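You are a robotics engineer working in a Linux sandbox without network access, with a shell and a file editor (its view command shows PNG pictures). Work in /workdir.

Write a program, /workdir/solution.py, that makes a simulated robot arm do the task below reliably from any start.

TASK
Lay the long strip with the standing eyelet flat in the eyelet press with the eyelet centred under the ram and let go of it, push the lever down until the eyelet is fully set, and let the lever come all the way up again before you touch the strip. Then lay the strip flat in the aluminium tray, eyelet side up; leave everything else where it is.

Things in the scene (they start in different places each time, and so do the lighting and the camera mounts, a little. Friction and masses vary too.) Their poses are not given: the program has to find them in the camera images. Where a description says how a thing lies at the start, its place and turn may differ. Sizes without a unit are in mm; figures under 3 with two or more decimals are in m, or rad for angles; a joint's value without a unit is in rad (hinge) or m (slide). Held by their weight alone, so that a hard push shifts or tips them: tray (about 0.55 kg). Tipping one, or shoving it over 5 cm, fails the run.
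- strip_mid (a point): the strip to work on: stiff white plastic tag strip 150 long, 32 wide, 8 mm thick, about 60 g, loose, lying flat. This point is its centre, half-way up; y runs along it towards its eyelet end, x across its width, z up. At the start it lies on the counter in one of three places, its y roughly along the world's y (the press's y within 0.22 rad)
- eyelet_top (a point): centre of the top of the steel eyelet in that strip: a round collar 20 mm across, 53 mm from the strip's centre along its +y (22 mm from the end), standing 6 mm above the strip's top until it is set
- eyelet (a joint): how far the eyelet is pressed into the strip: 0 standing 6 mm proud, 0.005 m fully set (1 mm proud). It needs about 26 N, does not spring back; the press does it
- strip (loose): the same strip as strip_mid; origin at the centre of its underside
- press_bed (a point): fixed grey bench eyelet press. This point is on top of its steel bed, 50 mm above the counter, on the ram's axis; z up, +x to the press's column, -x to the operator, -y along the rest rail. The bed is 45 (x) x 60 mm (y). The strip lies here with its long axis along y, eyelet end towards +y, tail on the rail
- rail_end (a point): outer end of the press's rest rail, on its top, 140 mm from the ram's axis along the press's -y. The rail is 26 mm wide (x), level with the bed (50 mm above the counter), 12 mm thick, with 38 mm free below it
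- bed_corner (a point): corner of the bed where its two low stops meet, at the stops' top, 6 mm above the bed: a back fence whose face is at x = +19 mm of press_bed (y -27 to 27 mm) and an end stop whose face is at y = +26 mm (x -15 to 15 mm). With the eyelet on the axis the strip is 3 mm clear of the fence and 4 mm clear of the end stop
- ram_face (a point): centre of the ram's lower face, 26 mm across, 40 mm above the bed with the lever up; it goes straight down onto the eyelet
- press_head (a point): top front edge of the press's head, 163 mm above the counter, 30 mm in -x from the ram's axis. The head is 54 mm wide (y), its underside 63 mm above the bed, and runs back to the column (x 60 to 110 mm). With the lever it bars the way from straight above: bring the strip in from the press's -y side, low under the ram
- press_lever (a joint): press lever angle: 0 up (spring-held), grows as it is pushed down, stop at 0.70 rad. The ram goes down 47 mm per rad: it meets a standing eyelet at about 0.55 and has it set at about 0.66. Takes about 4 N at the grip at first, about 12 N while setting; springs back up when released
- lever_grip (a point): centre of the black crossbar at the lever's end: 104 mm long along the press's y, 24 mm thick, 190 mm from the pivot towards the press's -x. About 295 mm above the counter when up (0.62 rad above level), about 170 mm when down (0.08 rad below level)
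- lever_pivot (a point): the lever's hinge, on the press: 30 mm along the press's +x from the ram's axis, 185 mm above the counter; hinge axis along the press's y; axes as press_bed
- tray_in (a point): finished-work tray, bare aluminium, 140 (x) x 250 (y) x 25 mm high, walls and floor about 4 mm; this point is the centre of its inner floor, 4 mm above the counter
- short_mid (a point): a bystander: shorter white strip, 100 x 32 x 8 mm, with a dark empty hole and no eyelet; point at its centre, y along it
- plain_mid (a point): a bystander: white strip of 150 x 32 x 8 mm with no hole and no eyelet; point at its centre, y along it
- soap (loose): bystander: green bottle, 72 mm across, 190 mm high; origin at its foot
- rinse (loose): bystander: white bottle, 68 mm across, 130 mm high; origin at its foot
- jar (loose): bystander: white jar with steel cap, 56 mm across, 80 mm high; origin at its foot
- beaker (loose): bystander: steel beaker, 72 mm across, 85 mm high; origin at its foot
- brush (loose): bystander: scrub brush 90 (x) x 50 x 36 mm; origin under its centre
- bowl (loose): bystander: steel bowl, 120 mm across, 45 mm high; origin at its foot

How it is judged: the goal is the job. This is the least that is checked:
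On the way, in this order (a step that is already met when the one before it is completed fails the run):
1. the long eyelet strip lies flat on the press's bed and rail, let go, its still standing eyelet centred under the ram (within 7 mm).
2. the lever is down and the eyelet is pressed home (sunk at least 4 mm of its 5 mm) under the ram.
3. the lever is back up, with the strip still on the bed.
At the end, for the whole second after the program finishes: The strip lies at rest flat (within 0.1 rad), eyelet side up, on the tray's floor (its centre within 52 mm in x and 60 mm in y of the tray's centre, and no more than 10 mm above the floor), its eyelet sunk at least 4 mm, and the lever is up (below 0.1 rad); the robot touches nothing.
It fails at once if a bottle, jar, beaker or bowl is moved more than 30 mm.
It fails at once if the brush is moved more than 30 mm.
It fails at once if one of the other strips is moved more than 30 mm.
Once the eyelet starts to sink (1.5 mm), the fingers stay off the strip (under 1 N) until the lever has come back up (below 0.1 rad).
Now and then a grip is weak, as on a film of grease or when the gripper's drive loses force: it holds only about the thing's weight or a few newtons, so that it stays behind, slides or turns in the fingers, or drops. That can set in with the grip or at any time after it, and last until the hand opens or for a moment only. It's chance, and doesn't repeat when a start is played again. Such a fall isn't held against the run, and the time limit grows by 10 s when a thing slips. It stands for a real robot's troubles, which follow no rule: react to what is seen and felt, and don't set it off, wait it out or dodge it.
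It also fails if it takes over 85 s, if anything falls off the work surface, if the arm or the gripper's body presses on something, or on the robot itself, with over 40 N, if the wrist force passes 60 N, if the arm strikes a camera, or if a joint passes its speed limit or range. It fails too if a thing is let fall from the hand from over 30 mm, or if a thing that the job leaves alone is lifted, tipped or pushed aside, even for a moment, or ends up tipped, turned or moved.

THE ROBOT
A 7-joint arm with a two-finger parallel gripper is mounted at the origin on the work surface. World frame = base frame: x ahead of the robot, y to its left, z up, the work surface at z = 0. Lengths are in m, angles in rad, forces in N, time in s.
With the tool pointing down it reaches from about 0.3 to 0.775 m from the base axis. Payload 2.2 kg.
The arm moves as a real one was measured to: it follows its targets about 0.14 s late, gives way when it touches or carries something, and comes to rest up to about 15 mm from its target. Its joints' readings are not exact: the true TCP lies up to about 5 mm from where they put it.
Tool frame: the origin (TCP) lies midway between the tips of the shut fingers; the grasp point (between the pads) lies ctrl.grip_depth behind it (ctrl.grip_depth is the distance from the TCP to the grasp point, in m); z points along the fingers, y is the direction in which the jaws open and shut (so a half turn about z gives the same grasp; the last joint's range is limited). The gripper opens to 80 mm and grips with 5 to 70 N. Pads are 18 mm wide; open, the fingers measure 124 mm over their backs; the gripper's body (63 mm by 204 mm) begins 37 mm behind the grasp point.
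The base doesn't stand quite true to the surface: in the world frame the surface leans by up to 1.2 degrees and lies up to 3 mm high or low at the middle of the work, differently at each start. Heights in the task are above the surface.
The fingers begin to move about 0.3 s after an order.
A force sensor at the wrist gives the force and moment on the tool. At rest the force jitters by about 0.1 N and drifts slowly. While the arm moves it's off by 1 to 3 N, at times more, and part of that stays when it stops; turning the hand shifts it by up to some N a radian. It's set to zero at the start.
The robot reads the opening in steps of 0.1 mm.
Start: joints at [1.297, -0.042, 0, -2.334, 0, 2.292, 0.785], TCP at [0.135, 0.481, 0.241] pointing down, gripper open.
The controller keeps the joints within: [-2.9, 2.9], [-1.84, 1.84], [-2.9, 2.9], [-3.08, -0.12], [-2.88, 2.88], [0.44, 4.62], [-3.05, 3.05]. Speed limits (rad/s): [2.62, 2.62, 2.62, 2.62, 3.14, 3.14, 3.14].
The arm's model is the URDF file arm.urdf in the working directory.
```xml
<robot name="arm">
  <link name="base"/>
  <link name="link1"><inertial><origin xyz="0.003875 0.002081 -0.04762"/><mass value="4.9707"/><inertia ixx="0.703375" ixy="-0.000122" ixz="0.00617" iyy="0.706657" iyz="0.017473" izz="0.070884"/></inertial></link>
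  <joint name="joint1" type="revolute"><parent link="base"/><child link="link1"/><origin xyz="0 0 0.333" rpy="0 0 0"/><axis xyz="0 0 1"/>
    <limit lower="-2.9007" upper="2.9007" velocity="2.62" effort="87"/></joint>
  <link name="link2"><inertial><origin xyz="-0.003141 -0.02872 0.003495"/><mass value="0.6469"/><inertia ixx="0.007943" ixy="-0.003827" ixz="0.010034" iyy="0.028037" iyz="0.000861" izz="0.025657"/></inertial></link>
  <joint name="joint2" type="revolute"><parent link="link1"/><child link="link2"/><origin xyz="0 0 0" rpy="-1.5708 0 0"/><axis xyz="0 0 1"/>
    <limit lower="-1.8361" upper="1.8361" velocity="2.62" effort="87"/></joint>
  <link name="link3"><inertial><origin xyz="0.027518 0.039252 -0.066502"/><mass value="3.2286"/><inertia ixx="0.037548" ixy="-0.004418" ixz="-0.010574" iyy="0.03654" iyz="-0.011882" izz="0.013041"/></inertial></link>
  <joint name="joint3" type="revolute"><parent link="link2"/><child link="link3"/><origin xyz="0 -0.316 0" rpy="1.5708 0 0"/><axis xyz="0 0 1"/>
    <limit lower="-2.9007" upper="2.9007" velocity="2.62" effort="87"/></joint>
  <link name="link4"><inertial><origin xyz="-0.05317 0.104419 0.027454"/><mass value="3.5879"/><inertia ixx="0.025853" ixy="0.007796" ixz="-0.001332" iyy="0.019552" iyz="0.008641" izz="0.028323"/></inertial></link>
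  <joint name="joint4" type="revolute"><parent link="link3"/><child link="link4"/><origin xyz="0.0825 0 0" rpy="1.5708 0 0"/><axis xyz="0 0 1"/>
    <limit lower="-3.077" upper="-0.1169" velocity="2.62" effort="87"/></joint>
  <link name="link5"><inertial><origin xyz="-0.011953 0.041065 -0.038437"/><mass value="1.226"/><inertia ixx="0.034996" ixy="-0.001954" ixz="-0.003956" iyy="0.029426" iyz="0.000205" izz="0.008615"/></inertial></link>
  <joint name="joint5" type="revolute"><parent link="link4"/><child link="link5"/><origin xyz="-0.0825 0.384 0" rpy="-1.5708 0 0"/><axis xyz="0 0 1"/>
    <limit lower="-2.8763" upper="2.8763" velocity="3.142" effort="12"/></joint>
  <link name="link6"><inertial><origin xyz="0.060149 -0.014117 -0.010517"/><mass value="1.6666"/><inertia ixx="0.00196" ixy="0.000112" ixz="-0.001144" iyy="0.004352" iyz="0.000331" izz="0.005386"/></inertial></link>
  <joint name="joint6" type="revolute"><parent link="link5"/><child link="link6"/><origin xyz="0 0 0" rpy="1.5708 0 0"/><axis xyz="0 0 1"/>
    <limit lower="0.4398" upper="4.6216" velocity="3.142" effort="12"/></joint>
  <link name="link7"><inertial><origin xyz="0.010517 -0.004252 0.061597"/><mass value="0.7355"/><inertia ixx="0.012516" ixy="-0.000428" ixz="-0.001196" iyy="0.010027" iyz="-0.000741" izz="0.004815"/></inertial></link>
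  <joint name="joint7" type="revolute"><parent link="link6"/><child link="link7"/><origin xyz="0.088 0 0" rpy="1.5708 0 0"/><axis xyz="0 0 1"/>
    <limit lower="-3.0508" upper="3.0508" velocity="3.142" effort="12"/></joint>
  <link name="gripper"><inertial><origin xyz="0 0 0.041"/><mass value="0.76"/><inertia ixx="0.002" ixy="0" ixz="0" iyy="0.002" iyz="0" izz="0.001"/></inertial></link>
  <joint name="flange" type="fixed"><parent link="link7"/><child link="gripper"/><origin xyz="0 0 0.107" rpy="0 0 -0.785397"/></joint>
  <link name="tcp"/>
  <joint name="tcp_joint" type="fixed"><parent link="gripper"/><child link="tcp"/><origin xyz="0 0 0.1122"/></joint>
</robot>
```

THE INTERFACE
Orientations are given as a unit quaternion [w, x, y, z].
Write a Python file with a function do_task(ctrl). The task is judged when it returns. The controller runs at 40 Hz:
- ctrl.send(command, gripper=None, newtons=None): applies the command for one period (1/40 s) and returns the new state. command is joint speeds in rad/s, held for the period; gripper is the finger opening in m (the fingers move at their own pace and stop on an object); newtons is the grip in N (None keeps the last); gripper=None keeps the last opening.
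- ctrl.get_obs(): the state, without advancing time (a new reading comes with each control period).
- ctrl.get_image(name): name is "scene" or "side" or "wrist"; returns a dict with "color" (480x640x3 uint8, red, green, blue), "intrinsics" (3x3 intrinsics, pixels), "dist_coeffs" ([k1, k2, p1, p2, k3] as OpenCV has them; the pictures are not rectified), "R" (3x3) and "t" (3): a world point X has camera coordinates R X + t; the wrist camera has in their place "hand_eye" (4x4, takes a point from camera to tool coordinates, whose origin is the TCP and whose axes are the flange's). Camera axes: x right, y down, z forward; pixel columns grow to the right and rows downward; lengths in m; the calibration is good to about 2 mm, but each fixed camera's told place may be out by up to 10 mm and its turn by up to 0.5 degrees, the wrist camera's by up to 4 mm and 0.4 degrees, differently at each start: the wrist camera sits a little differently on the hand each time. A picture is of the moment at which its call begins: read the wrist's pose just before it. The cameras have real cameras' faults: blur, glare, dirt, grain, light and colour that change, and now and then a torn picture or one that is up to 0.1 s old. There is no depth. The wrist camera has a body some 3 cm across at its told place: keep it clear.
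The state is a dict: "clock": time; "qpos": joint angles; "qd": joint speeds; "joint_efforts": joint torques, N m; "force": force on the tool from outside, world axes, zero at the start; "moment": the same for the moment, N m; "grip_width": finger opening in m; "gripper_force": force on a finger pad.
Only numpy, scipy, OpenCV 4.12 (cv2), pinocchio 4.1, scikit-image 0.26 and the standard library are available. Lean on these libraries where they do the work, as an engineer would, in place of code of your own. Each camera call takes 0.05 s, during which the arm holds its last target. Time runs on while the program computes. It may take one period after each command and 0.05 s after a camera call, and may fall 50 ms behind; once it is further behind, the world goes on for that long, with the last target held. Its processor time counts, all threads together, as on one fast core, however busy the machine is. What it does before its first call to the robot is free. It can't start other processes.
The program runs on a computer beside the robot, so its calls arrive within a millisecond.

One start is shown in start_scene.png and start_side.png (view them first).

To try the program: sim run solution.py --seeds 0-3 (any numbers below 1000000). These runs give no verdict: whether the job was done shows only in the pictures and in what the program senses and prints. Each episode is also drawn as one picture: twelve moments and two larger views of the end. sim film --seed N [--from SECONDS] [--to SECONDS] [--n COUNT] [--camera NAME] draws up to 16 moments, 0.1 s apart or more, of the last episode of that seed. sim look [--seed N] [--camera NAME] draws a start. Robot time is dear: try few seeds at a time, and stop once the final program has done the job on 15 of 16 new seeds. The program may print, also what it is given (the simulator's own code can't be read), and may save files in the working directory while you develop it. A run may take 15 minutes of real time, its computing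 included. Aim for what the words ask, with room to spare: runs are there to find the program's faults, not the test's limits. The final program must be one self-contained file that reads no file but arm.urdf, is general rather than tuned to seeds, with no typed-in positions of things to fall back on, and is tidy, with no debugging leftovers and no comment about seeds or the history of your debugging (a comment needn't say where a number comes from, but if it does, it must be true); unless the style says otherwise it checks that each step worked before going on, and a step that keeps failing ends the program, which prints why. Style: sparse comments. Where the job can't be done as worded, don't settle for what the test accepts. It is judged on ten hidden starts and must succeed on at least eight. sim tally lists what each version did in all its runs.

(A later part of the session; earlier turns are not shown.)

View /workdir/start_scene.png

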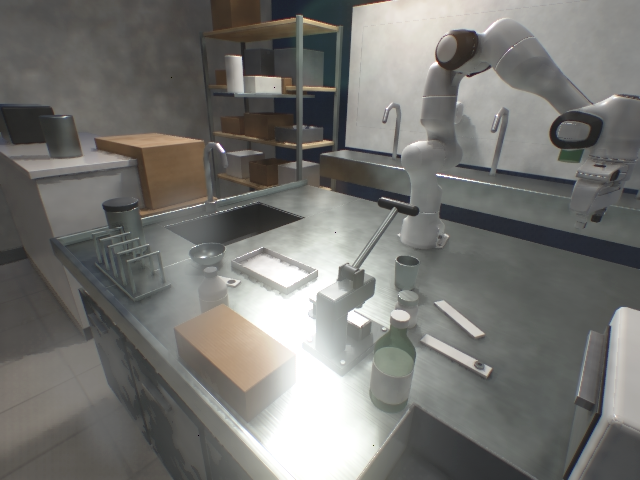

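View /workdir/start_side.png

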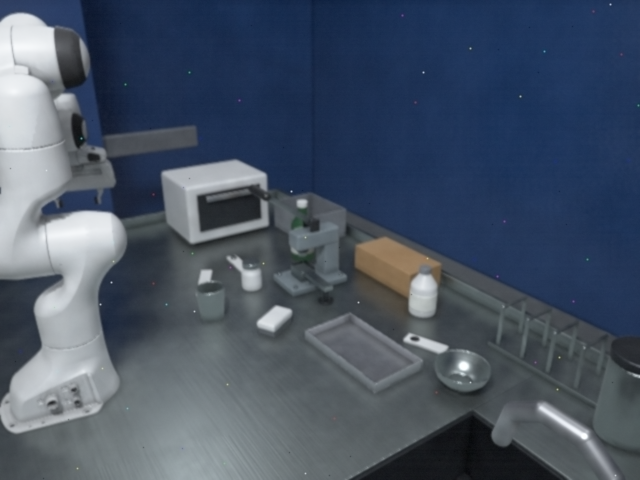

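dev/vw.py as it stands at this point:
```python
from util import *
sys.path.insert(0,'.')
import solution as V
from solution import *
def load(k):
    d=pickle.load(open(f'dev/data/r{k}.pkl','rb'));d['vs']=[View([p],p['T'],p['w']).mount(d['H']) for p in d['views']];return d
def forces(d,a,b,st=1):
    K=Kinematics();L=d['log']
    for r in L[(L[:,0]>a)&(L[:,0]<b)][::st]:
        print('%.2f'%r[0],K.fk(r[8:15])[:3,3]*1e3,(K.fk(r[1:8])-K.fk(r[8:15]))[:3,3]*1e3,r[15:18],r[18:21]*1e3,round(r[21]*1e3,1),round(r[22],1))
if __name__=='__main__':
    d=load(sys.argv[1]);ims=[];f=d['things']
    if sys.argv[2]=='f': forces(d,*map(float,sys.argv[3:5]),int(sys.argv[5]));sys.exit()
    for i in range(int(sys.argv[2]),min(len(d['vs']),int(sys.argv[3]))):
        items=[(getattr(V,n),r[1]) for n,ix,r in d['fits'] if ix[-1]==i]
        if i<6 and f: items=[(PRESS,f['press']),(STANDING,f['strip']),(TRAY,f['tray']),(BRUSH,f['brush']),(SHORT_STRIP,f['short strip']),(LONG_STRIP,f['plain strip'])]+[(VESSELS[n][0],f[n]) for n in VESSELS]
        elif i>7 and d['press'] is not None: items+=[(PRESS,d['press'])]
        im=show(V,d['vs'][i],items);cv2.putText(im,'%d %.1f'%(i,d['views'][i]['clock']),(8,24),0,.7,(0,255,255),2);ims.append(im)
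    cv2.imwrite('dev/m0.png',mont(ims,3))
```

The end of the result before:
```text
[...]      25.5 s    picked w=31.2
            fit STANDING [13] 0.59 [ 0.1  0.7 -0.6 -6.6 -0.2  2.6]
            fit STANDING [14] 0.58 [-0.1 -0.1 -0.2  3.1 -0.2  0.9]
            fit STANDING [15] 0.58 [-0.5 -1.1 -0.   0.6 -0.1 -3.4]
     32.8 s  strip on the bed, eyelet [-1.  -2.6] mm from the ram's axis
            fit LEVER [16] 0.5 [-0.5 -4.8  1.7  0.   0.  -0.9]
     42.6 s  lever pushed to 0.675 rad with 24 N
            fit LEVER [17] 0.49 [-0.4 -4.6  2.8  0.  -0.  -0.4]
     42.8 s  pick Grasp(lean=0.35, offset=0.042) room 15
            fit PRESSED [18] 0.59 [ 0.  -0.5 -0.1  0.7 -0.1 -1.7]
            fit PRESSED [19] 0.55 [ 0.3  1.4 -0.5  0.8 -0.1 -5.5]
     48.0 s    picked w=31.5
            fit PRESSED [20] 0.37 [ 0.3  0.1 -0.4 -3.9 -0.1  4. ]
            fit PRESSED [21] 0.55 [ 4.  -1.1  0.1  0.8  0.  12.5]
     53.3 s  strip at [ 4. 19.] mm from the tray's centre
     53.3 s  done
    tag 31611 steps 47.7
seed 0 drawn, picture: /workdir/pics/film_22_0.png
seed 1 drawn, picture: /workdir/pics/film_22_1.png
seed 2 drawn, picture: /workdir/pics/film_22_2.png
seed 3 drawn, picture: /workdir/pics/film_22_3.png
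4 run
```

```bash
cd /workdir; python3 dev/vw.py 0 8 14; cp dev/m0.png dev/m1.png; python3 dev/vw.py 2 8 11; cp dev/m0.png dev/m2.png;  python3 dev/vw.py 1 6 22; python3 dev/vw.py 1 f 33.5 39.5 3
```

View /workdir/dev/m1.png

View /workdir/dev/m2.png

View /workdir/dev/m0.png

```text
33.52 [435.1 105.9 347. ] [ 0.2 -0.3 -0. ] [1.2 2.  0.3] [ 15.  -13.7 -18.7] 0.6 0.0
33.59 [435.2 105.7 347. ] [ 0.4 -0.3 -0.9] [0.9 2.3 0.3] [ 15.6   6.2 -13.9] 0.5 0.0
33.67 [435.9 105.3 345.8] [ 1.1 -0.3 -3.1] [1.4 3.  1.7] [ 22.4  -4.1 -20.6] 0.5 0.0
33.74 [437.3 104.3 340.7] [ 2.  -0.  -4.1] [0.3 2.7 0.5] [ 12.   34.9 -21.9] 0.5 0.0
33.82 [440.  103.1 332.9] [ 1.9  0.2 -3.2] [ 2.4  2.2 -0.3] [ -7.7   5.8 -14.2] 0.5 0.0
33.89 [443.2 102.4 325.2] [ 1.3  0.  -2.3] [1.5 1.4 0.1] [  1.9 -15.4 -30.7] 0.5 0.0
33.97 [446.2 101.9 318.9] [ 0.2 -0.2 -1.2] [ 2.8  1.4 -0.9] [  9.9 -55.3 -28.2] 0.5 0.0
34.04 [447.9 101.6 315.4] [-0.7 -0.2  0.2] [ 1.8  1.4 -1.4] [ -1.7 -69.4 -36.1] 0.5 0.0
34.12 [447.8 101.5 315. ] [-0.5 -0.2  0.3] [ 1.7  2.3 -0. ] [ 33.4 -42.9 -31.1] 0.5 0.0
34.19 [447.8 101.5 315.2] [-0.6 -0.2 -0. ] [1.6 2.  0.1] [ -0.8 -12.1 -25.6] 0.5 0.0
34.27 [447.5 101.5 314.8] [-0.6 -0.2 -0. ] [1.4 2.1 0.5] [ 15.2 -36.8 -28.1] 0.5 0.0
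34.34 [446.6 101.3 313.6] [-0.7 -0.2  0.1] [1.5 1.5 0.1] [ 15.1 -12.9 -22.1] 0.5 0.0
34.42 [445.7 101.1 312.1] [-0.9 -0.2  0.1] [ 1.5  2.3 -0.6] [ 25.8 -47.1 -21.3] 0.5 0.0
34.49 [444.  100.7 310.8] [-0.5 -0.1 -0. ] [1.7 2.2 0.2] [ -1.5   3.6 -28.2] 0.5 0.0
34.57 [443.  100.5 310. ] [-0.7 -0.1 -0.6] [2.6 2.4 1.7] [  77.  -228.9  -23.2] 0.5 0.6
34.64 [442.5 100.4 309.6] [-1.4 -0.3 -1.6] [3.2 2.5 2.7] [  79.4 -300.   -23.2] 0.5 0.7
34.72 [441.3 100.1 308.2] [-1.3 -0.3 -1.7] [2.3 2.  2. ] [  68.3 -127.2  -23.6] 0.5 1.0
34.79 [439.8  99.8 306.2] [-1.  -0.2 -1.1] [2.1 2.6 2. ] [ 205.8 -130.3  -41.9] 0.5 0.9
34.87 [438.4  99.5 304.4] [-0.8 -0.1 -0.8] [2.7 2.9 1.1] [ 283.1 -150.   -32.9] 0.5 0.8
34.94 [437.3  99.3 302.9] [-0.7 -0.1 -0.7] [2.5 3.2 2.3] [ 370.  -132.9  -36.3] 0.5 0.8
35.02 [436.2  99.  301.4] [-0.8 -0.1 -0.7] [1.6 3.1 2.3] [442.2 -85.8 -33.7] 0.5 0.9
35.09 [435.   98.8 299.8] [-0.7 -0.1 -0.7] [2.9 3.6 2.3] [ 378.  -155.1  -42.6] 0.5 0.8
35.17 [433.9  98.5 298.2] [-0.7 -0.1 -0.6] [2.6 2.8 2. ] [ 308.9 -203.6  -35.9] 0.5 0.8
35.24 [432.8  98.3 296.7] [-0.7 -0.1 -0.5] [2.4 2.9 1.3] [ 237.7 -256.8  -29.7] 0.5 0.7
35.32 [431.7  98.  295.2] [-0.6 -0.  -0.4] [3.7 2.8 1.3] [ 246.9 -255.6  -32.6] 0.5 0.7
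35.39 [430.8  97.8 294. ] [-0.3  0.   0. ] [3.  3.2 1. ] [ 157.7 -273.4  -28.5] 0.5 0.7
35.47 [430.5  97.8 293.6] [-0.1  0.1  0.2] [2.6 2.5 1.7] [ 118.3 -258.7  -21.8] 0.5 0.7
35.54 [430.5  97.8 293.6] [-0.1  0.1  0.1] [2.8 2.5 1.6] [ 108.3 -277.1  -21.6] 0.5 0.7
35.62 [430.5  97.7 293.6] [-0.5 -0.  -0.4] [2.9 2.4 2. ] [ 108.9 -272.8  -16.3] 0.5 0.8
35.69 [429.6  97.6 292.3] [-1.2 -0.2 -1.6] [3.8 2.8 3.7] [ 196.7 -302.4  -30.1] 0.5 0.8
35.77 [427.2  97.  288.5] [-1.5 -0.2 -2.4] [2.7 3.8 3.2] [ 276.5 -350.5  -24.9] 0.5 0.8
35.84 [423.8  96.3 283.3] [-1.2 -0.1 -2.2] [3.4 3.8 1.6] [ 209.7 -323.5  -30.3] 0.5 0.8
35.92 [420.8  95.6 277.9] [-1.1 -0.1 -2. ] [2.3 3.7 3.4] [ 337.6 -285.4  -30.4] 0.5 0.9
35.99 [418.1  95.  272.6] [-1.2 -0.1 -2. ] [1.5 4.  3.4] [ 497.9 -141.1  -22.6] 0.5 1.1
36.07 [415.6  94.5 267.2] [-1.2 -0.1 -2. ] [2.6 5.1 2.2] [ 521.9 -151.4  -38.8] 0.5 1.1
36.14 [413.1  93.9 261.8] [-1.1 -0.1 -2.1] [3.3 3.7 2.5] [ 347.1 -333.4  -22.9] 0.5 1.0
36.22 [410.6  93.4 256.6] [-1.  -0.1 -2.4] [3.5 3.2 1.2] [ 191.4 -446.   -21.3] 0.5 1.0
36.29 [408.   92.9 251.5] [-0.5  0.  -2.9] [4.2 3.4 2.1] [ 142.9 -420.6  -25.8] 0.5 1.0
36.37 [405.6  92.3 246.2] [-0.   0.1 -3.3] [3.7 1.4 3.2] [ 135.9 -379.   -28.3] 0.5 1.1
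36.44 [403.7  91.9 240.6] [ 0.   0.1 -3.3] [2.4 2.7 2.8] [ 298.  -351.8  -29.1] 0.5 1.2
36.52 [402.1  91.6 234.5] [ 0.1  0.1 -3. ] [2.7 3.9 2.5] [ 528.3 -188.6  -26.6] 0.5 1.3
36.59 [400.6  91.3 228.2] [ 0.2 -0.  -2.5] [0.4 3.9 3.1] [519.2 -79.3 -30. ] 0.5 1.4
36.67 [399.3  91.1 222.4] [ 0.2 -0.1 -1.6] [2.1 4.2 3.8] [536.2 -71.9 -27.8] 0.5 1.4
36.74 [398.6  91.  218.3] [ 0.3 -0.1 -0.2] [2.1 4.8 2.3] [598.9 -75.6 -22.9] 0.5 1.4
36.82 [398.4  91.  217.2] [ 0.3 -0.1  0.3] [1.9 4.6 2.1] [586.2 -39.9 -26.8] 0.5 1.3
36.89 [398.4  91.  217.2] [ 0.3 -0.1  0.2] [1.3 4.3 3.2] [546.6  57.9 -28.3] 0.5 1.5
36.97 [398.4  91.  217.2] [ 0.3 -0.1  0.2] [1.7 4.5 3. ] [569.2  -9.  -26.9] 0.5 1.4
37.04 [398.4  91.  217.2] [ 0.2 -0.1 -0.2] [1.6 4.2 3. ] [566.2  16.7 -31.4] 0.5 1.4
37.12 [398.3  91.  216.7] [ 0.1 -0.2 -1.4] [1.7 4.4 3.1] [578.4  13.5 -31. ] 0.5 1.5
37.19 [398.   90.9 214.8] [ 0.1 -0.2 -1.3] [1.8 4.9 3.1] [602.5 -34.4 -25. ] 0.5 1.5
37.27 [397.7  90.9 212.3] [ 0.2 -0.2 -0.7] [0.5 5.  6.9] [619.8 143.5 -21.4] 0.5 3.6
37.34 [397.6  90.9 211.8] [-0.1 -0.3 -2. ] [-1.4  4.1 10.2] [398.7 762.6 -29.4] 0.4 4.7
37.42 [397.5  90.8 211.4] [-0.3 -0.4 -3.5] [-0.2  4.8 10.6] [471.7 537.3 -28.6] 0.5 4.9
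37.49 [397.3  90.8 209.9] [-0.3 -0.4 -3.9] [ 0.7  4.7 10.2] [528.8 278.5 -17.1] 0.5 4.8
37.57 [397.   90.8 207.5] [-0.2 -0.4 -3.3] [ 0.5  5.  10.3] [563.2 259.4 -14.8] 0.5 4.8
37.64 [396.7  90.7 204.7] [-0.1 -0.4 -2.4] [ 0.1  5.3 10.1] [647.7 458.4 -19.5] 0.5 4.9
37.72 [396.5  90.7 201.9] [-0.1 -0.4 -1.5] [-0.1  5.6  9.6] [667.8 490.9 -17. ] 0.5 4.9
37.79 [396.3  90.6 199.6] [-0.1 -0.5 -1. ] [-0.1  5.4  9.4] [701.8 399.3 -20.8] 0.5 4.8
37.87 [396.1  90.6 197.8] [-0.1 -0.5 -1.1] [-0.3  5.4  9.9] [784.6 427.7 -21.1] 0.5 4.8
37.94 [396.   90.6 196.2] [-0.1 -0.5 -1.3] [-0.9  6.2 10.5] [798.1 426.1 -27.2] 0.5 4.9
38.02 [395.9  90.6 194.3] [-0.1 -0.5 -1.4] [-0.3  6.1 10.1] [891.5 374.2 -26.1] 0.5 4.9
38.09 [395.8  90.6 192.3] [-0.1 -0.6 -1.2] [-0.5  6.   9.6] [885.6 348.9 -26.5] 0.5 4.9
38.17 [395.8  90.6 190.6] [-0.2 -0.6 -1.3] [-2.4  6.  15.3] [853.5 920.1 -14.6] 0.4 7.9
38.24 [395.8  90.6 190.3] [-0.3 -0.6 -2.9] [-3.   5.6 17.1] [ 787.9 1136.4  -31.2] 0.4 8.6
38.32 [395.7  90.6 189.8] [-0.2 -0.6 -4.2] [-3.9  5.3 20.1] [ 808.8 1170.3  -28.2] 0.4 9.9
38.39 [395.8  90.6 189.1] [-0.3 -0.7 -4.3] [-5.8  4.8 22.4] [ 752.3 1576.   -28. ] 0.4 11.6
38.47 [395.7  90.6 189. ] [-0.2 -0.7 -4.1] [-5.3  5.2 23.8] [ 775.4 1521.1  -16.4] 0.4 11.9
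38.54 [395.7  90.5 188.8] [-0.2 -0.6 -4. ] [-4.9  5.2 24.5] [ 783.8 1471.2  -16.9] 0.4 12.3
38.62 [395.7  90.6 188.8] [-0.2 -0.7 -3.9] [-5.5  5.1 24.5] [ 747.5 1601.5  -23.8] 0.4 12.3
38.69 [395.8  90.6 188.9] [-0.2 -0.6 -3. ] [-5.9  5.1 24.5] [ 757.6 1679.6   -9.7] 0.4 12.3
38.77 [395.9  90.6 189.3] [-0.1 -0.6  0.3] [-6.6  5.3 21.4] [ 748.3 1802.5  -19.7] 0.4 10.9
38.84 [395.9  90.5 191.7] [ 0.4 -0.4  4.5] [0.1 5.7 5.1] [938.4 293.3 -18.8] 0.5 2.5
38.92 [396.   90.5 194.6] [ 0.9 -0.2  8.9] [0.8 4.6 2.1] [609.3  52.9 -26.4] 0.5 1.4
38.99 [396.6  90.6 200. ] [ 1.4  0.1 10.9] [-2.3  4.   1.7] [362.4 596.3 -35.8] 0.5 1.4
39.07 [398.1  90.6 209. ] [1.1 0.3 9.3] [-1.3  3.3  1.4] [104.2 493.8 -33. ] 0.5 1.3
39.14 [400.1  90.7 219.6] [0.6 0.6 6. ] [-0.5  2.6  2.1] [193.9 256.8 -24.6] 0.5 1.3
39.22 [402.1  91.1 229.4] [0.5 0.6 3.5] [1.1 3.1 3.6] [ 26.3 -33.8 -28. ] 0.5 1.2
39.29 [404.1  91.5 237.3] [0.6 0.8 2.8] [0.8 2.4 3.2] [-33.9 -91.5 -35.8] 0.5 1.2
39.37 [406.   91.8 243.6] [1.  0.9 3.5] [0.3 2.1 2.8] [-189.1  168.7  -22.9] 0.5 1.3
39.44 [408.2  92.2 249.9] [1.5 1.1 4.3] [-1.2  1.4  2.3] [-309.5  454.8   -8.9] 0.5 1.5
```

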